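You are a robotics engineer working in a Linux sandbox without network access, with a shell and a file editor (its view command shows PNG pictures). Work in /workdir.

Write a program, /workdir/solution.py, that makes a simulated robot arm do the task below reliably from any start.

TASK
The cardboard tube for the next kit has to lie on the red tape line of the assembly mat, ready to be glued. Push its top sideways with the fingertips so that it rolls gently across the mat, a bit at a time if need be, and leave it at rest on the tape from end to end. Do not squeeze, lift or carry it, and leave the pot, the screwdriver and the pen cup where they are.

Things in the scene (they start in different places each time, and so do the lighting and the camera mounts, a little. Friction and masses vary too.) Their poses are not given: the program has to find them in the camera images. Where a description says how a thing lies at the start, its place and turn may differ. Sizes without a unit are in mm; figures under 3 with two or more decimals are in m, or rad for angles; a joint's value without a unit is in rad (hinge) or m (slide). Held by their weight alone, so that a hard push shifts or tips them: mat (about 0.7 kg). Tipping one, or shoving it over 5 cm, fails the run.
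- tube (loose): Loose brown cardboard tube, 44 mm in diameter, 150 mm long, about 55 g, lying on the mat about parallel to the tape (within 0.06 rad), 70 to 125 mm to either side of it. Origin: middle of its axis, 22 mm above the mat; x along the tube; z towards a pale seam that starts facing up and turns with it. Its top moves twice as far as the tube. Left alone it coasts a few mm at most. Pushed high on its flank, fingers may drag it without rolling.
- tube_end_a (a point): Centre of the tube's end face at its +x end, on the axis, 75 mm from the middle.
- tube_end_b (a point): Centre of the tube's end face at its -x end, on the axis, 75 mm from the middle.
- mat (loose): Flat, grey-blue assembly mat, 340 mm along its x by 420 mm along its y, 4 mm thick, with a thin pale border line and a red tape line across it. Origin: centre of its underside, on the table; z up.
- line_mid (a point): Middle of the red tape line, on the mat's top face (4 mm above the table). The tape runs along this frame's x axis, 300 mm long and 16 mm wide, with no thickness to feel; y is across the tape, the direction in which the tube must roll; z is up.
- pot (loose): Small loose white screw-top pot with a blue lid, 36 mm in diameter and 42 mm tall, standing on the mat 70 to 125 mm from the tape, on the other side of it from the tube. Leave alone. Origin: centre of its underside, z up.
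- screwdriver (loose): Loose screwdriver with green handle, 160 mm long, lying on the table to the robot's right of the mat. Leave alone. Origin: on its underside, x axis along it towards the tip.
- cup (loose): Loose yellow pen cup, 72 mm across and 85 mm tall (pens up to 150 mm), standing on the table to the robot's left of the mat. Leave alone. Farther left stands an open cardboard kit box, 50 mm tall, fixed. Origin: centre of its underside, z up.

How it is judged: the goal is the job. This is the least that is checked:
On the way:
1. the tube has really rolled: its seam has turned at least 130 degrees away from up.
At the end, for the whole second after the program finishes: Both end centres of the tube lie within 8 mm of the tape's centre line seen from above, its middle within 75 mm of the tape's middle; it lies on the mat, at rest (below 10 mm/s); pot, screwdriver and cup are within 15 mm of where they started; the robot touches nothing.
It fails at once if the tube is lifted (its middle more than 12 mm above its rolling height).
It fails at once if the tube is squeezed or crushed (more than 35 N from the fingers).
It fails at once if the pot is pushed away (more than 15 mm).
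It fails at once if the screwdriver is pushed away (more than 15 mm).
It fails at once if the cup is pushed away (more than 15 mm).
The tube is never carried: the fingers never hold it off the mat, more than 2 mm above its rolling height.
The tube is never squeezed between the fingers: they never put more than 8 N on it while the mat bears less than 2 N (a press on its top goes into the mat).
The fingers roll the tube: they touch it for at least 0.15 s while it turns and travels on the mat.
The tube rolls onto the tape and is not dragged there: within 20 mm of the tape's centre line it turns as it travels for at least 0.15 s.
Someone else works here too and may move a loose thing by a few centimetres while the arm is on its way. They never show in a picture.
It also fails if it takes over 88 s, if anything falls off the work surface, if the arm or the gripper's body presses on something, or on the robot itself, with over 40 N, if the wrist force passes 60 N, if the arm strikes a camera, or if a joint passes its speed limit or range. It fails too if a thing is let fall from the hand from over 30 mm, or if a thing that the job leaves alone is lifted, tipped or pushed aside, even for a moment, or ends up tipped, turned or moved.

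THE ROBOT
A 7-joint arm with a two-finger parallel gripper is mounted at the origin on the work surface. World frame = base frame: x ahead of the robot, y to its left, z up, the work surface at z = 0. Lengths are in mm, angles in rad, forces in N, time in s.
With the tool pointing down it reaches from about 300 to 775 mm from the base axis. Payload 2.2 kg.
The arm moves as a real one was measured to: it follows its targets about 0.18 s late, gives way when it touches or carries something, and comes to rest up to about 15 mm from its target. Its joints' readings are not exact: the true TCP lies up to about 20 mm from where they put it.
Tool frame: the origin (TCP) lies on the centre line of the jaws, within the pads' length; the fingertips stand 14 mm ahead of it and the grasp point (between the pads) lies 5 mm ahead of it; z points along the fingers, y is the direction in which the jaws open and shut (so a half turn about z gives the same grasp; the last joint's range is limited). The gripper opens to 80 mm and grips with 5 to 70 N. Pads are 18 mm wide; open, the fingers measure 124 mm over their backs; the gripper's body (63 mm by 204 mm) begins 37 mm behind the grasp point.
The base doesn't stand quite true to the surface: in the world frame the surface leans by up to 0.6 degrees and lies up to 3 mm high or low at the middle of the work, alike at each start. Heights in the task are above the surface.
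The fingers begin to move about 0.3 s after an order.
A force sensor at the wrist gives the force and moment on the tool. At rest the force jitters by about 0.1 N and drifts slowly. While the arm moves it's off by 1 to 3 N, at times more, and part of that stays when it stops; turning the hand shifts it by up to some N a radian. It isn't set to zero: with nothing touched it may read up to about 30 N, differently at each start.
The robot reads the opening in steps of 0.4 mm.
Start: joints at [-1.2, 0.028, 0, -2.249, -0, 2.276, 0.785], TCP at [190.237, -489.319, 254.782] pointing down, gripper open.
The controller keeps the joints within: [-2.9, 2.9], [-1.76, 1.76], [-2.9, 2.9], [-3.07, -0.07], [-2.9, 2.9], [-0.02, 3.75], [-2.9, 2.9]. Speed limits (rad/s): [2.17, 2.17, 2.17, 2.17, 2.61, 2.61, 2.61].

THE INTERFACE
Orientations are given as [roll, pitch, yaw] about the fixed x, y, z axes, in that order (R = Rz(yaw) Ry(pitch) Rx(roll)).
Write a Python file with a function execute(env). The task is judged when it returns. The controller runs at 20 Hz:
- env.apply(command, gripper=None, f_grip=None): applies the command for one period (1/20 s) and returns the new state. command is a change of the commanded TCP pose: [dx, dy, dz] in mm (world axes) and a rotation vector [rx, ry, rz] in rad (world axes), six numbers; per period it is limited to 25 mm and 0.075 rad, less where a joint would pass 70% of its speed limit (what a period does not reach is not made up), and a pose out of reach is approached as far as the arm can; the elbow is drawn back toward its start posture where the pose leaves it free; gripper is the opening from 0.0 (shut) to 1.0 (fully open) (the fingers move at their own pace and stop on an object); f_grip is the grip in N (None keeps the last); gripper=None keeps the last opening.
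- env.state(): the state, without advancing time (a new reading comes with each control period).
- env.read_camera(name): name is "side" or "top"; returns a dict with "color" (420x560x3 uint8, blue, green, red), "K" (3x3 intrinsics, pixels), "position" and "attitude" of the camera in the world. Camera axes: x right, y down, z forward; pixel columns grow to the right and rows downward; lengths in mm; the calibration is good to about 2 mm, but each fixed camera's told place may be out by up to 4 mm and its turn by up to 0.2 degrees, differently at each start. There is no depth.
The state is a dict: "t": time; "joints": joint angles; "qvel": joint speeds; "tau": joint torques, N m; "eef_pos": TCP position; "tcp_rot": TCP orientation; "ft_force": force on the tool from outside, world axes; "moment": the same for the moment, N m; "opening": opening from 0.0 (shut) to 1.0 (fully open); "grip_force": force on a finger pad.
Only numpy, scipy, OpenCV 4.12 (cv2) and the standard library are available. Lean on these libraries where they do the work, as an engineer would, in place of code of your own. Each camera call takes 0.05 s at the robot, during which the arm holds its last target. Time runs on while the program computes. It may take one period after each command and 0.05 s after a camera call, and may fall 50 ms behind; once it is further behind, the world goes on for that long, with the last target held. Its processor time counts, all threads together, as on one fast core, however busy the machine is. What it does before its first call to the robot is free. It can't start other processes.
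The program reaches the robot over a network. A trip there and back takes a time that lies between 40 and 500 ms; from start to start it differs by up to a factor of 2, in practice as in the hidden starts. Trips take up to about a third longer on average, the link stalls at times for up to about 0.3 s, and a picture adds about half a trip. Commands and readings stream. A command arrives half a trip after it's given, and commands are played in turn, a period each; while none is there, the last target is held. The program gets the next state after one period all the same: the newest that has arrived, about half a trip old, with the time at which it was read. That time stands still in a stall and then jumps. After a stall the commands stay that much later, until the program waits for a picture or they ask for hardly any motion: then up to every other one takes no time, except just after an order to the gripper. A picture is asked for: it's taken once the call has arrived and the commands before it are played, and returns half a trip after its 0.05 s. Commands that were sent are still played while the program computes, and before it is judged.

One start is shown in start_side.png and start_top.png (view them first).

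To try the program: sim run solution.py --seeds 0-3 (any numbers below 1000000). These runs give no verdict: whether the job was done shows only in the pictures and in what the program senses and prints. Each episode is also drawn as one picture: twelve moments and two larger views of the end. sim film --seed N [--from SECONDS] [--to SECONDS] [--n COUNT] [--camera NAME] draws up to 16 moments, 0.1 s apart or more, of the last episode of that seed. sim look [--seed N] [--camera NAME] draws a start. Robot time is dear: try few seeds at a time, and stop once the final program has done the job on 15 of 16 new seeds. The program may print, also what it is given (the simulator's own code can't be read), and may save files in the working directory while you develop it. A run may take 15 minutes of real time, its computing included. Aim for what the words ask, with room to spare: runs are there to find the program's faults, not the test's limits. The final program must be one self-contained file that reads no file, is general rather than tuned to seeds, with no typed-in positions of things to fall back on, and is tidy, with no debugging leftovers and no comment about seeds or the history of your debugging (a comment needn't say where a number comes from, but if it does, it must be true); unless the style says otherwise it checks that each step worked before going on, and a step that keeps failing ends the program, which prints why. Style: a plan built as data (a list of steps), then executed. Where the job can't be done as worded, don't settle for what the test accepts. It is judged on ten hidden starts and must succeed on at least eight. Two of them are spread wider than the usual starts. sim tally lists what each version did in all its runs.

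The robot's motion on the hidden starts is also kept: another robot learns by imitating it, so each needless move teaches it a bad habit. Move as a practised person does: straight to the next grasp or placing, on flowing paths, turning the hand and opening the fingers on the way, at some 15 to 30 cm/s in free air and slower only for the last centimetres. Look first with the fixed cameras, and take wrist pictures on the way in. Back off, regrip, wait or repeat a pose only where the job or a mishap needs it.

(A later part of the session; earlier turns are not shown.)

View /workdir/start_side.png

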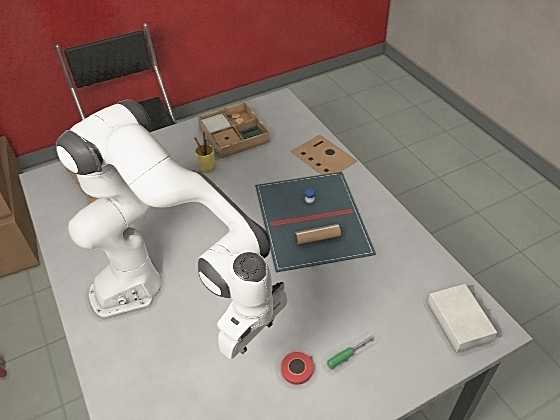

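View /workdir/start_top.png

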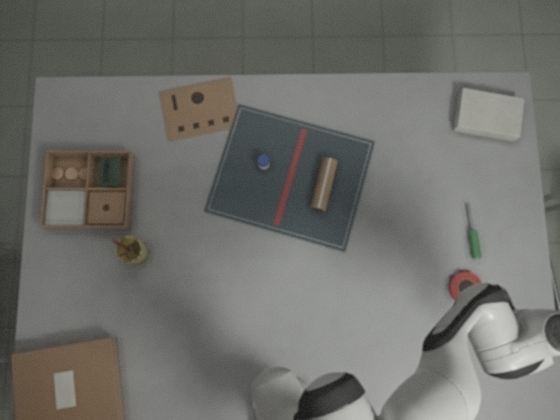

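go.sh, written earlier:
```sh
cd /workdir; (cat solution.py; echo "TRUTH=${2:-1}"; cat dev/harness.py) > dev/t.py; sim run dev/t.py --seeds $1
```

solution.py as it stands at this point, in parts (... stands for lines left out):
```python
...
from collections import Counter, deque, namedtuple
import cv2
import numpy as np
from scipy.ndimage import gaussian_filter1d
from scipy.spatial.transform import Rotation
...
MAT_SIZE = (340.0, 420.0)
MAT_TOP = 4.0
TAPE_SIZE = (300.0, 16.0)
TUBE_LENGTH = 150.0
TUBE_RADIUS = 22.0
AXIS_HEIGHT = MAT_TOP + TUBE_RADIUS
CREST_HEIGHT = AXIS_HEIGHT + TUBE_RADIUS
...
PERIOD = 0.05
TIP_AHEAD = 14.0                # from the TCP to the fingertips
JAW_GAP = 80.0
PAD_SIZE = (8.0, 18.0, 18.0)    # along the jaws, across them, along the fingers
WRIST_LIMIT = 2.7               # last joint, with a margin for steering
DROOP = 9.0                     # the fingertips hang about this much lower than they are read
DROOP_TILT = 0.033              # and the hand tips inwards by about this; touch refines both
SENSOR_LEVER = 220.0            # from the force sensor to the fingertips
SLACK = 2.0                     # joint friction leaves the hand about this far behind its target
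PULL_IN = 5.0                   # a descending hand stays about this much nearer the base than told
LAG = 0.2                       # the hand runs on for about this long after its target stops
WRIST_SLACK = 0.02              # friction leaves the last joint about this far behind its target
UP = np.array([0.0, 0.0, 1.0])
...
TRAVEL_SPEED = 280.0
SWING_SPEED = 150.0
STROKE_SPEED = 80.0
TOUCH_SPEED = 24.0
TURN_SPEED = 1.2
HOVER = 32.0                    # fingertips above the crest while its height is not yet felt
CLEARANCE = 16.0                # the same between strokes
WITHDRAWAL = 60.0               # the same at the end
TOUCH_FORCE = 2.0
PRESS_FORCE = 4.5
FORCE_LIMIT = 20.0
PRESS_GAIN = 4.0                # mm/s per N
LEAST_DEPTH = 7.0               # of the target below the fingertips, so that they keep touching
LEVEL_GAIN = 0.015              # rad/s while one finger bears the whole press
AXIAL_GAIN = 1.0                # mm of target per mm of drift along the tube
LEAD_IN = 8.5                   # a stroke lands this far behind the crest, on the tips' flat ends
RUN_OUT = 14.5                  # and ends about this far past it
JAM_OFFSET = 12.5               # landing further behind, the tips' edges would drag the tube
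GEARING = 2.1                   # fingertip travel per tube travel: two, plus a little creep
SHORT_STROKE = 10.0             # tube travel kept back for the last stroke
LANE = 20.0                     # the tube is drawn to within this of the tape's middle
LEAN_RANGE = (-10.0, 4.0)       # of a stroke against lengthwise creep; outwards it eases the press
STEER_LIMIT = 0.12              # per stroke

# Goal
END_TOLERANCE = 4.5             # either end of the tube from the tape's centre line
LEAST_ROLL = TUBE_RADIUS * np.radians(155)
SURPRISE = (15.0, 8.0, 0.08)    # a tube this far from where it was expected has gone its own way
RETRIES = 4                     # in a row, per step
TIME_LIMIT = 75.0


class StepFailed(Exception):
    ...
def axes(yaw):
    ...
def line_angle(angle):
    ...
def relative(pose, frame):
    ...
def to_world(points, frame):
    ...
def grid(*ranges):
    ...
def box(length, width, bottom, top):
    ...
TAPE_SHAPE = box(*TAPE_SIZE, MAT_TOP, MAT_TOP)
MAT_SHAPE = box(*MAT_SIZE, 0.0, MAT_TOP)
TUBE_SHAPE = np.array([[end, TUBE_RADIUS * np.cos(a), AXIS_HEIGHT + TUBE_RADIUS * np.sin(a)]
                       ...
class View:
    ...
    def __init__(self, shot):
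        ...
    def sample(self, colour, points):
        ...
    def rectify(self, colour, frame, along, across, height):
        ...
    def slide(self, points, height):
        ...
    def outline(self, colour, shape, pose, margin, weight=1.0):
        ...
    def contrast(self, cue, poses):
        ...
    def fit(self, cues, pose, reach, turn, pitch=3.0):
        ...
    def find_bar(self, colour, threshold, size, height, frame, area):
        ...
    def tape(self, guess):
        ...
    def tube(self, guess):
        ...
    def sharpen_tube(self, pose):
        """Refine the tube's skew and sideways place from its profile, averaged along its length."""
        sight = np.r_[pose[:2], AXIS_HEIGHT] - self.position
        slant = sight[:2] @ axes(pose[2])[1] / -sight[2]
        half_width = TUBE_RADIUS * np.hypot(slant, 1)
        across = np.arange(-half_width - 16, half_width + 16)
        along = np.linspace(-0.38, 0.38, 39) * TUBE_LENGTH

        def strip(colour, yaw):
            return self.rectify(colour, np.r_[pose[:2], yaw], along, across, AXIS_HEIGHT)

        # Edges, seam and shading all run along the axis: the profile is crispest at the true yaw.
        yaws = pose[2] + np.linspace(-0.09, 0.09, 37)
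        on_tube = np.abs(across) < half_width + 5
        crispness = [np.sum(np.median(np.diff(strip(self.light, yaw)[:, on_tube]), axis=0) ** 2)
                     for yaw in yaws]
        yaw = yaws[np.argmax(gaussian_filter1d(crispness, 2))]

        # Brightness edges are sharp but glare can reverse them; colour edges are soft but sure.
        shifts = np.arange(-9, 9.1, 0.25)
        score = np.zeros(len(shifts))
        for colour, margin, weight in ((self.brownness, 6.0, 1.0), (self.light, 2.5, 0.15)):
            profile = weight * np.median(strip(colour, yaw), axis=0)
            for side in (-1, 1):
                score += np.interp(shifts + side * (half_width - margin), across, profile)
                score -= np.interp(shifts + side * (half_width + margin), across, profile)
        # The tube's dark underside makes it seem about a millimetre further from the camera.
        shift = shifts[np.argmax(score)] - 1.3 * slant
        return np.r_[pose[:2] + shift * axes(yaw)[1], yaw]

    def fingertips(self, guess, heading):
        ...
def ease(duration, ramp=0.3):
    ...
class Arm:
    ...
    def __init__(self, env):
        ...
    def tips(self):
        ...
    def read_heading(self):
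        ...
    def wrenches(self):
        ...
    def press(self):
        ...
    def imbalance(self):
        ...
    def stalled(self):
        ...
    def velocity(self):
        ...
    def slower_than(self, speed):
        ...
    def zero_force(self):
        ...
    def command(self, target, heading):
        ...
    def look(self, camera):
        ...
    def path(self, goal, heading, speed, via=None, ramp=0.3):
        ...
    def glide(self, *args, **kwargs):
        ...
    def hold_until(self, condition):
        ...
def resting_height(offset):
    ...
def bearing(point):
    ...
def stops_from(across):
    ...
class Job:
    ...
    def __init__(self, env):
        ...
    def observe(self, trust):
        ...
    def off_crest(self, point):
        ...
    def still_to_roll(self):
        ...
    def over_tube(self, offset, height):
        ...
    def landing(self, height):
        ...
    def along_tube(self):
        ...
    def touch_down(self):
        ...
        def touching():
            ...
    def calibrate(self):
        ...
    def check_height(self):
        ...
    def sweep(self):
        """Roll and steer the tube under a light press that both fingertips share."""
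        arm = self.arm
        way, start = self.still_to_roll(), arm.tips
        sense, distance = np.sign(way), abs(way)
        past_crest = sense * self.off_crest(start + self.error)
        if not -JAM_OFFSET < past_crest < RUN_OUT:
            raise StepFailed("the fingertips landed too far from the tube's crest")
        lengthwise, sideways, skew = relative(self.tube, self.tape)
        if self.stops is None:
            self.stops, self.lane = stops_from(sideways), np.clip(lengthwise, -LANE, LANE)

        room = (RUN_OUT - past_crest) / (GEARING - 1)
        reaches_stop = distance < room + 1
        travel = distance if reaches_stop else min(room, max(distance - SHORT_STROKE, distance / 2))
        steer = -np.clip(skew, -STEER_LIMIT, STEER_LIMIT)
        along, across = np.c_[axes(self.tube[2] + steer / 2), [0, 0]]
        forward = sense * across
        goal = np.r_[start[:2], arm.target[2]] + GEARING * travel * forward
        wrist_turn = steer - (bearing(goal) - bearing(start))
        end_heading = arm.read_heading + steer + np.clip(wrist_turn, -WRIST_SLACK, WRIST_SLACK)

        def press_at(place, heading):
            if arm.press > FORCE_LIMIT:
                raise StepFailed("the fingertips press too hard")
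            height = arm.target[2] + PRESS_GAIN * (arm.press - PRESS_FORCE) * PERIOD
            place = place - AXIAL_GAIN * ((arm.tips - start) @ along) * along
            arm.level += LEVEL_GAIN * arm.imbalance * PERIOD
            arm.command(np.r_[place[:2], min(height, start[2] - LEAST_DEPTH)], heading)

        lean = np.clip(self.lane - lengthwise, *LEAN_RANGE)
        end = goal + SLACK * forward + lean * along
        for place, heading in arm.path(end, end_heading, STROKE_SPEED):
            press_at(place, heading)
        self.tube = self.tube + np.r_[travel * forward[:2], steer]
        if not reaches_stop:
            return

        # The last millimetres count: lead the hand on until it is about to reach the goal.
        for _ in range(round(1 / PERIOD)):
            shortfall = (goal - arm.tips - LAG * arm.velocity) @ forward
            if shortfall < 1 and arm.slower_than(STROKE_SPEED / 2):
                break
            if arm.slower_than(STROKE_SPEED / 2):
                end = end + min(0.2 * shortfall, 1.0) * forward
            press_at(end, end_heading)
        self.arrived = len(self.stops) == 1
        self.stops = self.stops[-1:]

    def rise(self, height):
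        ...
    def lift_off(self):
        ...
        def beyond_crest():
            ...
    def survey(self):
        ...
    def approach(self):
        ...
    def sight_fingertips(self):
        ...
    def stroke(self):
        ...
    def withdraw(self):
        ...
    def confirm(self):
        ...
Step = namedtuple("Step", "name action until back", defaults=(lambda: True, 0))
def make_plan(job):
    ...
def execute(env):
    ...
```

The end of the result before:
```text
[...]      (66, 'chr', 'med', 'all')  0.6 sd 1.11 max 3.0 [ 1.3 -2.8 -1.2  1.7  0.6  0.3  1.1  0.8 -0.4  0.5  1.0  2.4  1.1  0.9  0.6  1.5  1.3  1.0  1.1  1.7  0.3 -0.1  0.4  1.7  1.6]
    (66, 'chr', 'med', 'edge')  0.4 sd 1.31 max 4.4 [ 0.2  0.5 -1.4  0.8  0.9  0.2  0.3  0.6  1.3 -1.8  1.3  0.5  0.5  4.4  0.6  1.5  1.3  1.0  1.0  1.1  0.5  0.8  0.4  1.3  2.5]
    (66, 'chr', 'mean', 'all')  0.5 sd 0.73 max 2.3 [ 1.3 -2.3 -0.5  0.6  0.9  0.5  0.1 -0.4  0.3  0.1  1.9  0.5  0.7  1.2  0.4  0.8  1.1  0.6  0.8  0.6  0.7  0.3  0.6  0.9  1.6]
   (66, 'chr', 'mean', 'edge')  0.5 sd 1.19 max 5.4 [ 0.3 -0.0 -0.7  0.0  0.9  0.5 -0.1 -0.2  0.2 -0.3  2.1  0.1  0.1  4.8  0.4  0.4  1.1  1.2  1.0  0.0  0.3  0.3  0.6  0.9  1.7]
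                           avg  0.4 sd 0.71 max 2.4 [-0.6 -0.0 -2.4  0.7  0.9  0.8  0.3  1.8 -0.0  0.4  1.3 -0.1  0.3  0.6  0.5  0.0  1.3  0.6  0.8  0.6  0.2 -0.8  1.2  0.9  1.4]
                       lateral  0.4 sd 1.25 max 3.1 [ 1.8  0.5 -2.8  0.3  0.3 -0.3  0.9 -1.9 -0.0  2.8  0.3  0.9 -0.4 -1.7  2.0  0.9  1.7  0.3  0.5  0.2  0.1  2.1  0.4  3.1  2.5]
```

```bash
cd /workdir; python3 - <<'E'
s=open('solution.py').read()
def rep(a,b):
    global s
    assert s.count(a)==1,a
    s=s.replace(a,b)
rep("np.linspace(-0.38, 0.38, 39)","np.linspace(-0.44, 0.44, 45)")
rep('''[np.sum(np.median(np.diff(strip(self.light, yaw)[:, on_tube]), axis=0) ** 2)
                     for yaw in yaws]''','''[np.sum(np.diff(strip(self.light, yaw).mean(axis=0)[on_tube]) ** 2) for yaw in yaws]''')
rep("GEARING = 2.1                   # fingertip travel per tube travel: two, plus a little creep","GEARING = 2.0                   # fingertip travel per tube travel")
rep("goal + SLACK * forward + lean","goal + lean")
rep("END_TOLERANCE = 4.5","END_TOLERANCE = 4.0")
rep("RUN_OUT = 14.5 ","RUN_OUT = 15.0 ")
open('solution.py','w').write(s)
E
(cat solution.py; echo TRUTH=1; cat <<'E'
LEAST_ROLL=83.
_td=Job.touch_down;N=[0]
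def td(j):
    N[0]+=1
    if N[0]==1: j.tube=j.tube+[10,-24,0]
    if N[0]==3: j.tube=j.tube+[-10,32,0]
    _td(j)
Job.touch_down=td
E
cat dev/harness.py) > dev/t2.py; mkdir -p dev/old5; mv dev/r_*.pkl dev/old5; sim run dev/t2.py --seeds 20;  sim run dev/t2.py --seeds 3; bash dev/go.sh 22; cat solution.py; awk 'length>104' solution.py
```

```text
seed 20: ran (33.61 s, 0.75 s of it while the program computed)
  peaks (forces smoothed over 0.04 s; joint_speed as a share of its limit): {'wrist_N': 7.4, 'joint_speed': 0.39}
  printed:
    Trying 'roll the tube onto the tape' again: the fingertips did not meet the tube.
      11.3 land off 4.6 dz 0.0 err [-8.5  1.9 -7.1] lvl 1.9 tube [-0.5 73.6  2.5]
    Trying 'roll the tube onto the tape' again: the fingertips did not meet the tube.
      17.9 land off 9.4 dz 0.0 err [-8.5  1.9 -7.1] lvl 2.4 tube [ 0.9 53.7  0.4]
      21.1 land off 6.0 dz 0.1 err [-8.5  1.9 -7.2] lvl 2.1 tube [ 0.7 30.7 -0.1]
      24.4 land off 6.9 dz 0.1 err [-8.5  1.9 -7.3] lvl 2.2 tube [-0.1 12.7  0.3]
      28.1 land off 2.2 dz 0.2 err [-8.5  1.9 -7.5] lvl 2.5 tube [-0.3 -4.4  0.4]
    The tube lies on the tape, its ends within 2.0 mm of the centre line.
    end 29.7 side [1.3 1.7 0.2] tape [525.1 -67.    1.3] q7 2.22
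    TOP TRUTH [-1.6  2.2 -0.3] end err 2.5
    log 525_-66
seed 20 drawn, picture: /workdir/pics/film_43_20.png
1 run
seed 3: ran (33.82 s, 0.68 s of it while the program computed)
  peaks (forces smoothed over 0.04 s; joint_speed as a share of its limit): {'wrist_N': 9.32, 'joint_speed': 0.29}
  printed:
    Trying 'roll the tube onto the tape' again: the fingertips did not meet the tube.
      10.1 land off -9.9 dz 0.0 err [ -2.6   6.6 -10.7] lvl 1.9 tube [  15.3 -117.4   -4.3]
    Trying 'roll the tube onto the tape' again: the fingertips did not meet the tube.
      17.0 land off -8.4 dz -0.0 err [ -2.6   6.6 -10.7] lvl 2.2 tube [  19.  -101.7    0.8]
      19.8 land off -6.7 dz -0.1 err [ -2.6   6.6 -10.6] lvl 2.2 tube [ 20.3 -80.    0.3]
      22.5 land off -8.1 dz -0.2 err [ -2.6   6.6 -10.4] lvl 1.5 tube [ 21.6 -58.9  -0.1]
      25.2 land off -8.6 dz -0.2 err [ -2.6   6.6 -10.2] lvl 2.1 tube [ 23.2 -37.9   0.2]
      28.0 land off -7.4 dz -0.3 err [-2.6  6.6 -9.9] lvl 1.6 tube [ 23.  -14.8   0.8]
    The tube lies on the tape, its ends within 3.2 mm of the centre line.
    end 30.0 side [24.1  1.5  1.6] tape [593.6 -66.3   3. ] q7 2.23
    TOP TRUTH [19.2 -0.9  1.2] end err 2.1
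    log 593_-66
seed 3 drawn, picture: /workdir/pics/film_44_3.png
1 run
seed 22: ran (28.67 s, 0.72 s of it while the program computed)
  peaks (forces smoothed over 0.04 s; joint_speed as a share of its limit): {'wrist_N': 9.29, 'joint_speed': 0.32}
  printed:
      6.5 land off 2.5 dz 0.0 err [-11.    5.3  -8.5] lvl 1.9 tube [  0.7 120.3   2.1]
      9.7 land off 8.6 dz 0.1 err [-11.    5.3  -8.6] lvl 2.4 tube [  5.8 104.5   0.8]
      12.8 land off 9.1 dz 0.2 err [-11.    5.3  -8.8] lvl 2.0 tube [ 8.1 80.6  0.6]
      16.0 land off 8.1 dz 0.4 err [-11.    5.3  -9.2] lvl 2.7 tube [10.5 56.7  0.1]
      19.3 land off 8.1 dz 0.1 err [-11.    5.3  -9.3] lvl 1.9 tube [ 9.5 34.2  0.2]
      22.6 land off 7.9 dz 0.1 err [-11.    5.3  -9.3] lvl 2.1 tube [ 9.9 12.2 -0.4]
    The tube lies on the tape, its ends within 2.2 mm of the centre line.
    end 24.8 side [11.1 -1.3 -0.9] tape [626.2 -20.2   5.5] q7 2.21
    TOP TRUTH [ 5.7 -4.2 -1.5] end err 5.7
    log 626_-20
seed 22 drawn, picture: /workdir/pics/film_45_22.png
1 run
"""Roll the cardboard tube onto the red tape with light fingertip strokes over its top.

The jaws stay open and in line with the tube, so both fingertips rest on its crest. Each stroke
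lands just behind the crest, presses a few newtons, moves sideways twice as far as the tube is to
roll, and lifts off just past the crest. Turning the hand during a stroke steers the tube parallel
to the tape. The top camera finds the scene; the side camera, which sees under the hand, measures
the tape, the tube and the fingertips between strokes.

Units are mm, rad, N and s. A planar pose is [x, y, yaw] in the world.
"""
from collections import Counter, deque, namedtuple

import cv2
import numpy as np
from scipy.ndimage import gaussian_filter1d
from scipy.spatial.transform import Rotation

# Scene
MAT_SIZE = (340.0, 420.0)
MAT_TOP = 4.0
TAPE_SIZE = (300.0, 16.0)
TUBE_LENGTH = 150.0
TUBE_RADIUS = 22.0
AXIS_HEIGHT = MAT_TOP + TUBE_RADIUS
CREST_HEIGHT = AXIS_HEIGHT + TUBE_RADIUS

# Robot
PERIOD = 0.05
TIP_AHEAD = 14.0                # from the TCP to the fingertips
JAW_GAP = 80.0
PAD_SIZE = (8.0, 18.0, 18.0)    # along the jaws, across them, along the fingers
WRIST_LIMIT = 2.7               # last joint, with a margin for steering
DROOP = 9.0                     # the fingertips hang about this much lower than they are read
DROOP_TILT = 0.033              # and the hand tips inwards by about this; touch refines both
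SENSOR_LEVER = 220.0            # from the force sensor to the fingertips
SLACK = 2.0                     # joint friction leaves the hand about this far behind its target
PULL_IN = 5.0                   # a descending hand stays about this much nearer the base than told
LAG = 0.2                       # the hand runs on for about this long after its target stops
WRIST_SLACK = 0.02              # friction leaves the last joint about this far behind its target
UP = np.array([0.0, 0.0, 1.0])

# Motion
TRAVEL_SPEED = 280.0
SWING_SPEED = 150.0
STROKE_SPEED = 80.0
TOUCH_SPEED = 24.0
TURN_SPEED = 1.2
HOVER = 32.0                    # fingertips above the crest while its height is not yet felt
CLEARANCE = 16.0                # the same between strokes
WITHDRAWAL = 60.0               # the same at the end
TOUCH_FORCE = 2.0
PRESS_FORCE = 4.5
FORCE_LIMIT = 20.0
PRESS_GAIN = 4.0                # mm/s per N
LEAST_DEPTH = 7.0               # of the target below the fingertips, so that they keep touching
LEVEL_GAIN = 0.015              # rad/s while one finger bears the whole press
AXIAL_GAIN = 1.0                # mm of target per mm of drift along the tube
LEAD_IN = 8.5                   # a stroke lands this far behind the crest, on the tips' flat ends
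RUN_OUT = 15.0                  # and ends about this far past it
JAM_OFFSET = 12.5               # landing further behind, the tips' edges would drag the tube
GEARING = 2.0                   # fingertip travel per tube travel
SHORT_STROKE = 10.0             # tube travel kept back for the last stroke
LANE = 20.0                     # the tube is drawn to within this of the tape's middle
LEAN_RANGE = (-10.0, 4.0)       # of a stroke against lengthwise creep; outwards it eases the press
STEER_LIMIT = 0.12              # per stroke

# Goal
END_TOLERANCE = 4.0             # either end of the tube from the tape's centre line
LEAST_ROLL = TUBE_RADIUS * np.radians(155)
SURPRISE = (15.0, 8.0, 0.08)    # a tube this far from where it was expected has gone its own way
RETRIES = 4                     # in a row, per step
TIME_LIMIT = 75.0


class StepFailed(Exception):
    """A step did not have the effect it should have."""


# ---------------------------------------------------------------- geometry

def axes(yaw):
    """Rows: the unit vectors along and across a heading."""
    return np.array([[np.cos(yaw), np.sin(yaw)], [-np.sin(yaw), np.cos(yaw)]])


def line_angle(angle):
    """The same undirected line's angle, within a quarter turn of zero."""
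    return (angle + np.pi / 2) % np.pi - np.pi / 2


def relative(pose, frame):
    """A planar pose as [along, across, yaw] in another's frame."""
    return np.r_[axes(frame[2]) @ (pose[:2] - frame[:2]), line_angle(pose[2] - frame[2])]


def to_world(points, frame):
    """Points given as [along, across] in a planar pose's frame."""
    return points @ axes(frame[2]) + frame[:2]


def grid(*ranges):
    """Every combination of the values, one per row."""
    return np.stack(np.meshgrid(*ranges, indexing="ij"), -1).reshape(-1, len(ranges))


def box(length, width, bottom, top):
    return grid([-length / 2, length / 2], [-width / 2, width / 2], [bottom, top])


# ---------------------------------------------------------------- vision

TAPE_SHAPE = box(*TAPE_SIZE, MAT_TOP, MAT_TOP)
MAT_SHAPE = box(*MAT_SIZE, 0.0, MAT_TOP)
TUBE_SHAPE = np.array([[end, TUBE_RADIUS * np.cos(a), AXIS_HEIGHT + TUBE_RADIUS * np.sin(a)]
                       for end in (-TUBE_LENGTH / 2, TUBE_LENGTH / 2)
                       for a in np.linspace(0, 2 * np.pi, 36, endpoint=False)])


class View:
    """One picture, as maps of the colours that tell things apart, with its camera's geometry."""

    def __init__(self, shot):
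        self.position = np.asarray(shot["position"], float)
        self.matrix = shot["K"] @ Rotation.from_euler("xyz", shot["attitude"]).as_matrix().T
        blue, green, red = cv2.split(shot["color"].astype(np.float32))
        grey = cv2.cvtColor(shot["color"], cv2.COLOR_BGR2GRAY).astype(np.float32)
        level = cv2.GaussianBlur(grey, (0, 0), 1.5) + 10
        self.red = (red - 2 * green + blue) / level
        self.brown = (green - blue) / level
        self.brownness = cv2.medianBlur(green - blue, 3) / 100
        self.light = np.log(cv2.GaussianBlur(grey, (0, 0), 0.7) + 10)
        dark = np.minimum(self.light, np.log(0.8 * grey.mean() + 10))
        self.black = cv2.morphologyEx(dark, cv2.MORPH_BLACKHAT, np.ones((7, 7), np.uint8))

    def sample(self, colour, points):
        """A colour map's values at a two-dimensional array of world points."""
        rays = (points - self.position).astype(np.float32)
        pixels = cv2.perspectiveTransform(rays[..., :2] / rays[..., 2:], self.matrix)
        return cv2.remap(colour, pixels, None, cv2.INTER_LINEAR)

    def rectify(self, colour, frame, along, across, height):
        """A colour map on a level grid in a planar frame: rows along it, columns across it."""
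        flat = to_world(grid(along, across), frame).reshape(len(along), len(across), 2)
        return self.sample(colour, np.dstack([flat, np.full(flat.shape[:2], height)]))

    def slide(self, points, height):
        """Move world points along their lines of sight to a height."""
        rays = points - self.position
        return self.position + rays * (height - self.position[2]) / rays[..., 2:]

    def outline(self, colour, shape, pose, margin, weight=1.0):
        """A cue for fit(): points just inside and outside a convex shape's outline as seen here."""
        height = shape[:, 2].mean()
        world = np.c_[to_world(shape[:, :2], pose), shape[:, 2]]
        flat = (self.slide(world, height)[:, :2] - pose[:2]) @ axes(pose[2]).T
        hull = cv2.convexHull(flat.astype(np.float32))[:, 0]
        sides = np.roll(hull, -1, axis=0) - hull
        lengths = np.linalg.norm(sides, axis=1)
        starts = np.cumsum(lengths) - lengths
        stations = np.linspace(0, lengths.sum(), 100, endpoint=False)
        side = np.searchsorted(starts, stations, side="right") - 1
        tangent = sides[side] / lengths[side, None]
        edge = hull[side] + tangent * (stations - starts[side])[:, None]
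        inward = tangent[:, ::-1] * [-margin, margin]
        return colour, edge + inward, edge - inward, height, weight

    def contrast(self, cue, poses):
        """For each pose, by how much the cue's colour is stronger inside its outline than outside."""
        colour, inner, outer, height, weight = cue
        local = np.r_[inner, outer] @ [1, 1j]
        flat = (poses[:, :2] @ [1, 1j])[:, None] + np.exp(1j * poses[:, 2:]) * local
        values = self.sample(colour, np.dstack([flat.real, flat.imag, np.full(flat.shape, height)]))
        return weight * (values[:, :len(inner)] - values[:, len(inner):]).mean(axis=1)

    def fit(self, cues, pose, reach, turn, pitch=3.0):
        """Coarse-to-fine search around a pose; returns the best pose and its first cue's contrast."""
        step = pitch * np.array([1, 1, 2 / TUBE_LENGTH])
        span = np.array([reach, reach, turn])
        for _ in range(4):
            counts = np.ceil(span / step - 1e-6)
            poses = pose + grid(*(np.arange(-n, n + 1) for n in counts)) * step
            pose = poses[np.argmax(sum(self.contrast(cue, poses) for cue in cues))]
            span, step = np.minimum(span, 0.8 * step), 0.4 * step
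        return pose, self.contrast(cues[0], pose[None])[0]

    def find_bar(self, colour, threshold, size, height, frame, area):
        """Rough pose of the coloured patch in an area that is most like a bar of this size."""
        cell, corner = 2.0, -np.array(area) / 2
        plane = self.rectify(colour, frame, *(np.arange(c, -c, cell) for c in corner), height)
        mask = cv2.GaussianBlur(plane, (0, 0), 1) > threshold
        patches, _ = cv2.findContours(mask.T.astype(np.uint8), cv2.RETR_LIST, cv2.CHAIN_APPROX_SIMPLE)
        best, least = None, 0.6 * size[0]
        for patch in patches:
            middle, (length, width), degrees = cv2.minAreaRect(patch)
            if length < width:
                length, width, degrees = width, length, degrees + 90
            misfit = abs(cell * length - size[0]) + 2 * abs(cell * width - size[1])
            if misfit < least:
                place = to_world(corner + cell * np.array(middle), frame)
                best, least = np.r_[place, line_angle(frame[2] + np.radians(degrees))], misfit
        if best is None:
            raise StepFailed(f"no bar of {size[0]:.0f} by {size[1]:.0f} mm is to be seen")
        return best

    def tape(self, guess):
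        """Pose of the tape, from its own edges and the mat's."""
        rough = [self.outline(self.red, TAPE_SHAPE, guess, 8.0),
                 self.outline(self.light, MAT_SHAPE, guess, 18.0, -0.5)]
        pose, _ = self.fit(rough, guess, 50.0, 0.1, pitch=8.0)
        cues = [self.outline(self.red, TAPE_SHAPE, pose, 5.0),
                self.outline(self.light, MAT_SHAPE, pose, 2.5, -1.0)]
        pose, strength = self.fit(cues, pose, 12.0, 0.06, pitch=2.0)
        if strength < 0.02:
            raise StepFailed("the tape is not to be seen")
        return pose

    def tube(self, guess):
        """Pose of the tube, which may be some centimetres from the guess."""
        rough = [self.outline(self.brown, TUBE_SHAPE, guess, 12.0)]
        pose, strength = self.fit(rough, guess, 63.0, 0.36, pitch=9.0)
        if strength < 0.06:
            raise StepFailed("the tube is not to be seen")
        pose, _ = self.fit([self.outline(self.brown, TUBE_SHAPE, pose, 5.0)], pose, 6.0, 0.08)
        return self.sharpen_tube(pose)

    def sharpen_tube(self, pose):
        """Refine the tube's skew and sideways place from its profile, averaged along its length."""
        sight = np.r_[pose[:2], AXIS_HEIGHT] - self.position
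        slant = sight[:2] @ axes(pose[2])[1] / -sight[2]
        half_width = TUBE_RADIUS * np.hypot(slant, 1)
        across = np.arange(-half_width - 16, half_width + 16)
        along = np.linspace(-0.44, 0.44, 45) * TUBE_LENGTH

        def strip(colour, yaw):
            return self.rectify(colour, np.r_[pose[:2], yaw], along, across, AXIS_HEIGHT)

        # Edges, seam and shading all run along the axis: the profile is crispest at the true yaw.
        yaws = pose[2] + np.linspace(-0.09, 0.09, 37)
        on_tube = np.abs(across) < half_width + 5
        crispness = [np.sum(np.diff(strip(self.light, yaw).mean(axis=0)[on_tube]) ** 2) for yaw in yaws]
< truncated lines 289-366 >
...link has stopped bringing new readings."""
        return self.states[0]["t"] == self.states[-1]["t"]

    @property
    def velocity(self):
        old, new = self.states[0], self.states[-1]
        return (new["eef_pos"] - old["eef_pos"]) / max(new["t"] - old["t"], PERIOD)

    def slower_than(self, speed):
        return not self.stalled and np.linalg.norm(self.velocity) < speed

    def zero_force(self):
        self.tare += self.wrenches.mean(axis=0)

    def command(self, target, heading):
        self.tilt += np.clip(self.level - self.tilt, -0.002, 0.002)
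        outwards = np.cross(target, UP) / np.hypot(*target[:2])
        attitude = (Rotation.from_rotvec(self.tilt * outwards)
                    * Rotation.from_euler("xyz", [np.pi, 0, heading - np.pi / 2]))
        change = np.r_[target - self.target, (attitude * self.attitude.inv()).as_rotvec()]
        self.target, self.heading, self.attitude = target, heading, attitude
        self.states.append(self.env.apply(change))

    def look(self, camera):
        view = View(self.env.read_camera(camera))
        self.states.append(self.env.state())
        return view

    def path(self, goal, heading, speed, via=None, ramp=0.3):
        """Targets along a straight line to a goal, or along a curve drawn towards a via point."""
        start, turn = self.target, heading - self.heading
        via = (start + goal) / 2 if via is None else via
        duration = max(np.linalg.norm(goal - start) / speed, abs(turn) / TURN_SPEED)
        return [((1 - u) ** 2 * start + 2 * u * (1 - u) * via + u ** 2 * goal, self.heading + u * turn)
                for u in ease(duration, ramp)]

    def glide(self, *args, **kwargs):
        for target, heading in self.path(*args, **kwargs):
            self.command(target, heading)

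    def hold_until(self, condition):
        """Hold the target, for a second at most, until the lagging arm meets a condition."""
        for _ in range(round(1 / PERIOD)):
            if condition():
                return
            self.command(self.target, self.heading)


# ---------------------------------------------------------------- job

def resting_height(offset):
    """Height of fingertips that rest on the tube this far to the side of its crest."""
    overhang = np.clip(np.abs(offset) - PAD_SIZE[1] / 2, 0, TUBE_RADIUS)
    return AXIS_HEIGHT + np.sqrt(TUBE_RADIUS ** 2 - overhang ** 2)


def bearing(point):
    return np.arctan2(point[1], point[0])


def stops_from(across):
    """Places across the tape to roll to, in turn; more than one only for a tube very near it."""
    if abs(across) >= LEAST_ROLL:
        return [0.0]
    roll = np.copysign(LEAST_ROLL, across)
    clear_of_pot = abs(across - roll) < 15
    return [across - roll if clear_of_pot else across + roll, 0.0]


class Job:
    """What is known of the scene, and the actions and checks that the plan is made of."""

    def __init__(self, env):
        self.arm = Arm(env)
        self.tape = self.tube = None
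        self.error = -DROOP * UP    # fingertips as seen and felt, minus fingertips as read
        self.felt = False           # whether a touch has settled that error
        self.trim = 0.0             # sideways correction of the aim, learnt from the landings
        self.stops = None           # fixed by the first stroke
        self.lane = None            # place along the tape to keep the tube at, likewise
        self.arrived = False        # whether the latest stroke was to end on the tape
        self.far_side = None        # the side of the tube, 1 or -1, away from the side camera

    # Measurements

    def observe(self, trust):
        """Look from the side. A tube near where it was expected is put between the two places."""
        view = self.arm.look("side")
        expected = relative(self.tube, self.tape)
        tape = view.tape(self.tape)
        change = relative(view.tube(self.tube), tape) - expected
        as_expected = np.all(np.abs(change) < SURPRISE)
        pose = expected + (trust if as_expected else 1) * change
        self.tape, self.tube = tape, np.r_[to_world(pose[:2], tape), tape[2] + pose[2]]
        self.far_side = -np.sign(self.off_crest(view.position))
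        return view, as_expected

    def off_crest(self, point):
        return (point[:2] - self.tube[:2]) @ axes(self.tube[2])[1]

    def still_to_roll(self):
        across = relative(self.tube, self.tape)[1]
        return (self.stops or stops_from(across))[0] - across

    def over_tube(self, offset, height):
        """Arm target that puts the fingertips to the side of the crest and above it."""
        return np.r_[to_world(np.array([0, offset]), self.tube), CREST_HEIGHT + height] - self.error

    def landing(self, height):
        """Arm target at a height above the place where the next stroke is to begin."""
        lead = LEAD_IN if self.felt else 0.7 * LEAD_IN
        return self.over_tube(-np.clip(self.still_to_roll() / 2, -lead, lead), height)

    def along_tube(self):
        """The nearest heading that puts the jaws in line with the tube."""
        return self.arm.heading + line_angle(self.tube[2] - self.arm.heading)

    # Parts of a stroke

    def touch_down(self):
        """Curve down behind the crest and lower the fingertips until they rest on the tube."""
        arm = self.arm
        arm.zero_force()
        from_afar = arm.target[2] > self.landing(CLEARANCE + 5)[2]
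        aim = self.landing(14.0 if from_afar else 2.0)
        floor = self.landing(-22.0 if self.felt else -34.0)[2]
        across = np.r_[axes(self.tube[2])[1], 0]
        goal = aim + np.r_[PULL_IN * axes(bearing(aim))[0], 0] + (0 if from_afar else self.trim) * across
        arm.glide(goal, self.along_tube(), SWING_SPEED, via=np.r_[goal[:2], arm.target[2]], ramp=0.25)
        arm.hold_until(lambda: arm.tips[2] < goal[2] + 22)

        def touching():
            return arm.press > (TOUCH_FORCE if arm.slower_than(TOUCH_SPEED / 2) else PRESS_FORCE)

        while not touching() and arm.target[2] > floor:
            arm.command(arm.target - (0 if arm.stalled else TOUCH_SPEED * PERIOD) * UP, arm.heading)
        arm.hold_until(touching)
        if not touching():
            raise StepFailed("the fingertips did not meet the tube")
        if not from_afar:
            self.trim = np.clip(self.trim + 0.7 * (aim - arm.tips) @ across, -4, 4)
        arm.command(arm.target + SLACK * UP, arm.heading)

    def calibrate(self):
        """The touching fingertips are where their line of sight meets the tube."""
        arm = self.arm
        view, as_expected = self.observe(trust=0.0)
        if not as_expected:
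            raise StepFailed("the tube moved while the hand came down")
        seen = view.fingertips(arm.tips + self.error, line_angle(arm.heading))
        for height in np.arange(CREST_HEIGHT, CREST_HEIGHT - 12, -0.2):
            point = view.slide(seen, height)
            if height < resting_height(self.off_crest(point)) + 0.2:
                self.error, self.felt = point - arm.tips, True
                return
        raise StepFailed("the fingertips came down beside the tube")

    def check_height(self):
        excess = (self.arm.tips + self.error)[2] - CREST_HEIGHT
        if abs(excess) > 3.5:
            self.felt = False
            raise StepFailed("the fingertips did not land at the height of the tube's crest")
        self.error = self.error - excess / 2 * UP

    def sweep(self):
        """Roll and steer the tube under a light press that both fingertips share."""
        arm = self.arm
        way, start = self.still_to_roll(), arm.tips
        sense, distance = np.sign(way), abs(way)
        past_crest = sense * self.off_crest(start + self.error)
        if not -JAM_OFFSET < past_crest < RUN_OUT:
            raise StepFailed("the fingertips landed too far from the tube's crest")
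        lengthwise, sideways, skew = relative(self.tube, self.tape)
        if self.stops is None:
            self.stops, self.lane = stops_from(sideways), np.clip(lengthwise, -LANE, LANE)

        room = (RUN_OUT - past_crest) / (GEARING - 1)
        reaches_stop = distance < room + 1
        travel = distance if reaches_stop else min(room, max(distance - SHORT_STROKE, distance / 2))
        steer = -np.clip(skew, -STEER_LIMIT, STEER_LIMIT)
        along, across = np.c_[axes(self.tube[2] + steer / 2), [0, 0]]
        forward = sense * across
        goal = np.r_[start[:2], arm.target[2]] + GEARING * travel * forward
        wrist_turn = steer - (bearing(goal) - bearing(start))
        end_heading = arm.read_heading + steer + np.clip(wrist_turn, -WRIST_SLACK, WRIST_SLACK)

        def press_at(place, heading):
            if arm.press > FORCE_LIMIT:
                raise StepFailed("the fingertips press too hard")
            height = arm.target[2] + PRESS_GAIN * (arm.press - PRESS_FORCE) * PERIOD
            place = place - AXIAL_GAIN * ((arm.tips - start) @ along) * along
            arm.level += LEVEL_GAIN * arm.imbalance * PERIOD
            arm.command(np.r_[place[:2], min(height, start[2] - LEAST_DEPTH)], heading)

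        lean = np.clip(self.lane - lengthwise, *LEAN_RANGE)
        end = goal + lean * along
        for place, heading in arm.path(end, end_heading, STROKE_SPEED):
            press_at(place, heading)
        self.tube = self.tube + np.r_[travel * forward[:2], steer]
        if not reaches_stop:
            return

        # The last millimetres count: lead the hand on until it is about to reach the goal.
        for _ in range(round(1 / PERIOD)):
            shortfall = (goal - arm.tips - LAG * arm.velocity) @ forward
            if shortfall < 1 and arm.slower_than(STROKE_SPEED / 2):
                break
            if arm.slower_than(STROKE_SPEED / 2):
                end = end + min(0.2 * shortfall, 1.0) * forward
            press_at(end, end_heading)
        self.arrived = len(self.stops) == 1
        self.stops = self.stops[-1:]

    def rise(self, height):
        arm = self.arm
        goal = np.r_[arm.target[:2], self.over_tube(0, height)[2]]
        arm.glide(goal, arm.heading, SWING_SPEED, ramp=0.25)

    def lift_off(self):
        """Leave the tube; a hand that would hide it from the camera swings back over it at once."""
        arm = self.arm
        height = CLEARANCE if self.felt else HOVER

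        def beyond_crest():
            return self.far_side * self.off_crest(arm.tips + self.error) > 0

        self.rise(height)
        arm.hold_until(lambda: (arm.tips + self.error)[2] > CREST_HEIGHT and arm.press < TOUCH_FORCE)
        if not beyond_crest():
            arm.glide(self.over_tube(self.far_side * LEAD_IN, height), self.along_tube(),
                      SWING_SPEED, ramp=0.25)
        arm.hold_until(lambda: beyond_crest() and arm.tips[2] > arm.target[2] - CLEARANCE + 2)

    # Steps of the plan

    def survey(self):
        view = self.arm.look("top")
        mid_picture = view.slide(view.position + view.matrix[2], 0.0)
        self.tape = view.tape(view.find_bar(view.red, 0.3, TAPE_SIZE, MAT_TOP, mid_picture, (1000, 1000)))
        self.tube = view.tube(view.find_bar(view.brown, 0.12, (TUBE_LENGTH, 2 * TUBE_RADIUS),
                                            AXIS_HEIGHT, self.tape, np.subtract(MAT_SIZE, 30)))

    def approach(self):
        """Sweep in over the tube, turning the hand the short way if the last joint allows."""
        arm, heading = self.arm, self.along_tube()
        joints = arm.states[-1]["joints"]
        base_turn = max(bearing(self.tube), bearing(self.tape)) - joints[0]
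        if joints[6] + base_turn - (heading - arm.heading) > WRIST_LIMIT:
            heading += np.pi
        goal = self.landing(HOVER)
        arm.glide(goal, heading, TRAVEL_SPEED, via=(arm.target + goal) / 2 + 50 * UP, ramp=0.8)

    def sight_fingertips(self):
        arm = self.arm
        arm.hold_until(lambda: arm.slower_than(40))
        view, _ = self.observe(trust=0.4)
        self.error = view.fingertips(arm.tips + self.error, line_angle(arm.heading)) - arm.tips

    def stroke(self):
        """Land and roll; unless that reaches the tape, lift off and see how the tube went."""
        self.arrived = False
        try:
            self.touch_down()
            if self.felt:
                self.check_height()
            else:
                self.calibrate()
            self.sweep()
        except StepFailed:
            self.lift_off()
            self.observe(trust=1.0)
            raise
        if not self.arrived:
            self.lift_off()
            _, as_expected = self.observe(trust=0.65)
            if not as_expected:
                raise StepFailed("the tube did not follow the fingertips")

    def withdraw(self):
        self.rise(WITHDRAWAL)

    def confirm(self):
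        self.arm.hold_until(lambda: (self.arm.tips + self.error)[2] > CREST_HEIGHT + HOVER)
        self.observe(trust=0.85)
        _, across, skew = relative(self.tube, self.tape)
        miss = abs(across) + abs(np.sin(skew)) * TUBE_LENGTH / 2
        if miss > END_TOLERANCE:
            raise StepFailed(f"an end of the tube lies {miss:.1f} mm off the centre line")
        print(f"The tube lies on the tape, its ends within {miss:.1f} mm of the centre line.")


# ---------------------------------------------------------------- plan

# A step repeats its action until its condition holds. After a failure the plan is taken up again
# `back` steps earlier.
Step = namedtuple("Step", "name action until back", defaults=(lambda: True, 0))


def make_plan(job):
    return [
        Step("find the tape and the tube", job.survey),
        Step("reach over the tube", job.approach),
        Step("sight the fingertips and the tube", job.sight_fingertips),
        Step("roll the tube onto the tape", job.stroke, until=lambda: job.arrived),
        Step("lift the hand away", job.withdraw),
        Step("check that the tube lies on the tape", job.confirm, back=2),
    ]


def execute(env):
    job = Job(env)
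    plan = make_plan(job)
    failures = Counter()
    index = 0
    while index < len(plan):
        step = plan[index]
        if env.state()["t"] > TIME_LIMIT:
            print(f"Stopped at '{step.name}': out of time.")
            return
        try:
            step.action()
        except StepFailed as failure:
            failures[step.name] += 1
            if failures[step.name] > RETRIES:
                print(f"Stopped at '{step.name}': {failure}.")
                return
            print(f"Trying '{step.name}' again: {failure}.")
            index -= step.back
            continue
        failures[step.name] = 0
        if step.until():
            index += 1
        goal = aim + np.r_[PULL_IN * axes(bearing(aim))[0], 0] + (0 if from_afar else self.trim) * across
        self.tape = view.tape(view.find_bar(view.red, 0.3, TAPE_SIZE, MAT_TOP, mid_picture, (1000, 1000)))
```

```bash
cd /workdir; python3 - <<'E'
s=open('solution.py').read()
def rep(a,b):
    global s
    assert s.count(a)==1,a
    s=s.replace(a,b)
rep("- 1.3 * slant","- 2.0 * slant");rep("seem about a millimetre further","seem a little further")
s=s.replace("self.brownness","self.raw_brown")
rep("green - blue, 3) / 100\n","green - blue, 3) / 100  # unaffected by white glare\n")
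rep("np.ones((7, 7), np.uint8))\n","np.ones((7, 7), np.uint8))  # the pads\n")
rep('''        goal = aim + np.r_[PULL_IN * axes(bearing(aim))[0], 0] + (0 if from_afar else self.trim) * across
''','''        outwards = np.r_[axes(bearing(aim))[0], 0]
        goal = aim + PULL_IN * outwards + (0 if from_afar else self.trim) * across
''')
rep("outwards = np.cross(target","tilt_axis = np.cross(target");rep("self.tilt * outwards","self.tilt * tilt_axis")
s=s.replace("mid_picture","centre")
b='def bearing(point):\n    return np.arctan2(point[1], point[0])\n\n\n'
rep(b,'');rep("def relative(",b+"def relative(")
s=s[:s.index("        if env.state()[\"t\"] > TIME_LIMIT")]+'''        try:
            step.action()
        except StepFailed as failure:
            failures[step.name] += 1
            if failures[step.name] > RETRIES:
                print(f"Stopped at '{step.name}': {failure}.")
                return
            print(f"Trying '{step.name}' again: {failure}.")
            index -= step.back
        else:
            failures[step.name] = 0
            if step.until():
                index += 1
                continue
        if env.state()["t"] > TIME_LIMIT:
            print(f"Stopped at '{step.name}': no time is left to repeat it.")
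            return
'''
open('solution.py','w').write(s)
E
mkdir -p dev/old6; mv dev/r_*.pkl dev/old6; md5sum solution.py; bash dev/go.sh 100-107 | grep -v drawn
```

```text
caebf8658ef9e409d8f3deba14b0b6f2  solution.py
seed 100: ran (28.41 s, 0.64 s of it while the program computed)
  peaks (forces smoothed over 0.04 s; joint_speed as a share of its limit): {'wrist_N': 10.08, 'joint_speed': 0.36}
  printed:
      5.8 land off 6.0 dz 0.0 err [-12.9   4.5  -8.9] lvl 1.9 tube [24.3 99.8  3.3]
      9.1 land off 8.0 dz 0.1 err [-12.9   4.5  -9. ] lvl 2.4 tube [24.6 81.4  0.1]
      12.4 land off 6.9 dz 0.1 err [-12.9   4.5  -9.1] lvl 2.5 tube [25.3 62.7  0.4]
      16.0 land off 7.6 dz 0.0 err [-12.9   4.5  -9.1] lvl 2.6 tube [26.1 45.4  0.8]
    Trying 'roll the tube onto the tape' again: the tube did not follow the fingertips.
      19.5 land off 8.6 dz 0.1 err [-12.9   4.5  -9.2] lvl 2.3 tube [24.3 31.4  0.1]
      22.6 land off 7.6 dz 0.1 err [-12.9   4.5  -9.3] lvl 2.7 tube [27.  11.1  0.6]
    The tube lies on the tape, its ends within 3.8 mm of the centre line.
    end 24.6 side [29.4  3.8 -0. ] tape [550.5 -80.1 -15.5] q7 2.47
    TOP TRUTH [31.   4.4 -0.6] end err 5.0
    log 550_-80
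seed 101: ran (25.57 s, 0.75 s of it while the program computed)
  peaks (forces smoothed over 0.04 s; joint_speed as a share of its limit): {'wrist_N': 10.02, 'joint_speed': 0.3}
  printed:
      5.6 land off 3.5 dz 0.0 err [ -3.8   9.3 -10.1] lvl 1.9 tube [  26.1 -116.4   -1.4]
      8.0 land off -6.1 dz -0.0 err [ -3.8   9.3 -10.1] lvl 2.4 tube [  28.9 -105.     0.2]
      11.2 land off -7.8 dz -0.3 err [-3.8  9.3 -9.8] lvl 1.7 tube [ 28.4 -85.1   0.1]
      14.0 land off -8.8 dz -0.5 err [-3.8  9.3 -9.3] lvl 2.2 tube [ 27.4 -62.6   0.6]
      16.8 land off -8.7 dz -0.4 err [-3.8  9.3 -8.9] lvl 1.8 tube [ 26.2 -38.6   0. ]
      19.6 land off -7.8 dz -0.4 err [-3.8  9.3 -8.5] lvl 1.8 tube [ 27.  -14.8   0.9]
    The tube lies on the tape, its ends within 2.4 mm of the centre line.
    end 21.6 side [27.4  1.9  0.5] tape [581.4 -14.9   3.6] q7 2.30
    TOP TRUTH [25.8  1.3 -0.4] end err 1.6
    log 581_-14
seed 102: ran (26.36 s, 0.71 s of it while the program computed)
  peaks (forces smoothed over 0.04 s; joint_speed as a share of its limit): {'wrist_N': 8.2, 'joint_speed': 0.34}
  printed:
      5.4 land off -7.8 dz 0.0 err [-6.  -2.2 -8.5] lvl 1.9 tube [  26.1 -116.     0.2]
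      8.8 land off -7.0 dz 0.2 err [-6.  -2.2 -8.7] lvl 2.3 tube [ 25.  -98.   -1.2]
      11.6 land off -8.2 dz -0.0 err [-6.  -2.2 -8.6] lvl 2.5 tube [ 22.6 -80.1  -0.6]
      14.6 land off -8.5 dz -0.1 err [-6.  -2.2 -8.6] lvl 2.1 tube [ 21.2 -59.8  -0.4]
      17.5 land off -8.6 dz -0.2 err [-6.  -2.2 -8.4] lvl 2.4 tube [ 20.8 -37.2   0.3]
      20.2 land off -7.0 dz -0.1 err [-6.  -2.2 -8.3] lvl 2.3 tube [ 19.6 -14.1   0.2]
    The tube lies on the tape, its ends within 1.3 mm of the centre line.
    end 22.4 side [19.1 -0.7  0.6] tape [553.7   1.2  -6.6] q7 2.52
    TOP TRUTH [17.6 -1.   0.6] end err 1.6
    log 553_1
seed 103: ran (21.95 s, 0.58 s of it while the program computed)
  peaks (forces smoothed over 0.04 s; joint_speed as a share of its limit): {'wrist_N': 6.64, 'joint_speed': 0.35}
  printed:
      6.3 land off 6.3 dz 0.0 err [-13.1  15.7  -6.5] lvl 1.9 tube [20.  75.9  1. ]
      9.5 land off 8.0 dz 0.3 err [-13.1  15.7  -6.8] lvl 2.2 tube [20.4 54.5  0.7]
      12.7 land off 6.7 dz 0.6 err [-13.1  15.7  -7.4] lvl 1.6 tube [21.6 31.5 -0.1]
      15.8 land off 4.8 dz 0.3 err [-13.1  15.7  -7.7] lvl 2.0 tube [20.6 12.6  0.5]
    The tube lies on the tape, its ends within 1.7 mm of the centre line.
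    end 17.8 side [22.3  1.6  0.1] tape [509.7 -81.7  12.6] q7 1.96
    TOP TRUTH [20.3  3.3 -0.3] end err 3.6
    log 509_-81
seed 104: ran (33.18 s, 0.76 s of it while the program computed)
  peaks (forces smoothed over 0.04 s; joint_speed as a share of its limit): {'wrist_N': 11.62, 'joint_speed': 0.27}
  printed:
      6.0 land off 6.4 dz 0.0 err [-16.    3.2  -6.6] lvl 1.9 tube [ -6.4 106.   -0.6]
      9.5 land off 8.0 dz 0.2 err [-16.    3.2  -6.9] lvl 2.0 tube [-4.6 89.1 -0.3]
    Trying 'roll the tube onto the tape' again: the tube did not follow the fingertips.
      12.9 land off 8.1 dz 0.1 err [-16.    3.2  -7. ] lvl 2.1 tube [-3.9 76.6  0. ]
      16.3 land off 7.0 dz 0.1 err [-16.    3.2  -7.1] lvl 1.9 tube [-0.9 55.9  0.1]
    Trying 'roll the tube onto the tape' again: the tube did not follow the fingertips.
      19.7 land off 8.4 dz -0.0 err [-16.    3.2  -7.1] lvl 2.1 tube [-1.5 43.3  1.5]
      23.2 land off 7.7 dz 0.0 err [-16.    3.2  -7.1] lvl 1.9 tube [ 0.3 23.  -0.4]
    Trying 'check that the tube lies on the tape' again: an end of the tube lies 12.5 mm off the centre line.
      27.5 land off 4.9 dz -0.0 err [-16.    3.2  -7.1] lvl 2.1 tube [-1.3 11.5  1. ]
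    The tube lies on the tape, its ends within 0.6 mm of the centre line.
    end 29.4 side [2.3 0.4 0.2] tape [514.3  -2.1 -12.8] q7 -0.58
    TOP TRUTH [ 1.8  1.7 -0.9] end err 2.6
    log 514_-2
seed 105: ran (23.53 s, 0.67 s of it while the program computed)
  peaks (forces smoothed over 0.04 s; joint_speed as a share of its limit): {'wrist_N': 9.57, 'joint_speed': 0.36}
  printed:
      5.6 land off -11.8 dz 0.0 err [-9.6  0.6 -6.9] lvl 1.9 tube [   6.8 -113.1    0.2]
      8.4 land off -6.4 dz 0.4 err [-9.6  0.6 -7.3] lvl 2.1 tube [  9.3 -85.3   0.8]
      11.1 land off -8.1 dz 0.1 err [-9.6  0.6 -7.4] lvl 2.2 tube [ 11.1 -64.7  -0.1]
      14.3 land off -8.8 dz -0.1 err [-9.6  0.6 -7.3] lvl 2.2 tube [ 10.9 -41.1   0.2]
      17.1 land off -9.3 dz -0.2 err [-9.6  0.6 -7.1] lvl 2.2 tube [  9.5 -18.5   0.3]
    The tube lies on the tape, its ends within 1.5 mm of the centre line.
    end 19.2 side [ 6.2 -0.9  0.5] tape [540.   87.6   0.5] q7 2.55
    TOP TRUTH [ 3.8 -0.1  0.5] end err 0.6
    log 539_87
seed 106: ran (21.93 s, 0.57 s of it while the program computed)
  peaks (forces smoothed over 0.04 s; joint_speed as a share of its limit): {'wrist_N': 10.32, 'joint_speed': 0.39}
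  printed:
      5.9 land off 1.9 dz 0.0 err [-6.2  0.3 -6.9] lvl 1.9 tube [25.8 77.1 -2.1]
      9.0 land off 8.7 dz 0.1 err [-6.2  0.3 -7. ] lvl 2.4 tube [27.5 59.8  0.5]
      12.6 land off 8.5 dz 0.2 err [-6.2  0.3 -7.2] lvl 2.1 tube [28.9 36.5  0.4]
      15.9 land off 7.1 dz 0.2 err [-6.2  0.3 -7.5] lvl 1.9 tube [28.4 14.6 -0.5]
    The tube lies on the tape, its ends within 1.3 mm of the centre line.
    end 18.0 side [27.6  1.  -0.3] tape [503.3 -85.3  -1. ] q7 2.19
    TOP TRUTH [25.3  3.7 -1.3] end err 5.0
    log 503_-85
seed 107: ran (22.99 s, 0.57 s of it while the program computed)
  peaks (forces smoothed over 0.04 s; joint_speed as a share of its limit): {'wrist_N': 11.12, 'joint_speed': 0.32}
  printed:
      5.9 land off -1.4 dz 0.0 err [-13.7   3.5  -7.3] lvl 1.9 tube [-15.8 -92.    3.7]
      8.4 land off -5.6 dz 0.0 err [-13.7   3.5  -7.3] lvl 2.0 tube [-12.8 -77.3   0.1]
      11.1 land off -7.5 dz -0.1 err [-13.7   3.5  -7.2] lvl 2.2 tube [ -9.3 -58.4   0.4]
      13.9 land off -8.4 dz -0.3 err [-13.7   3.5  -6.9] lvl 1.8 tube [ -6.7 -37.   -0.1]
      16.9 land off -7.2 dz -0.2 err [-13.7   3.5  -6.7] lvl 2.0 tube [ -7.1 -13.9   0.9]
    The tube lies on the tape, its ends within 3.0 mm of the centre line.
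    end 18.8 side [-4.7 -2.9 -0.1] tape [514.3  11.6   8.6] q7 2.26
    TOP TRUTH [-7.6  0.4 -0.1] end err 0.5
    log 514_11
8 run
```

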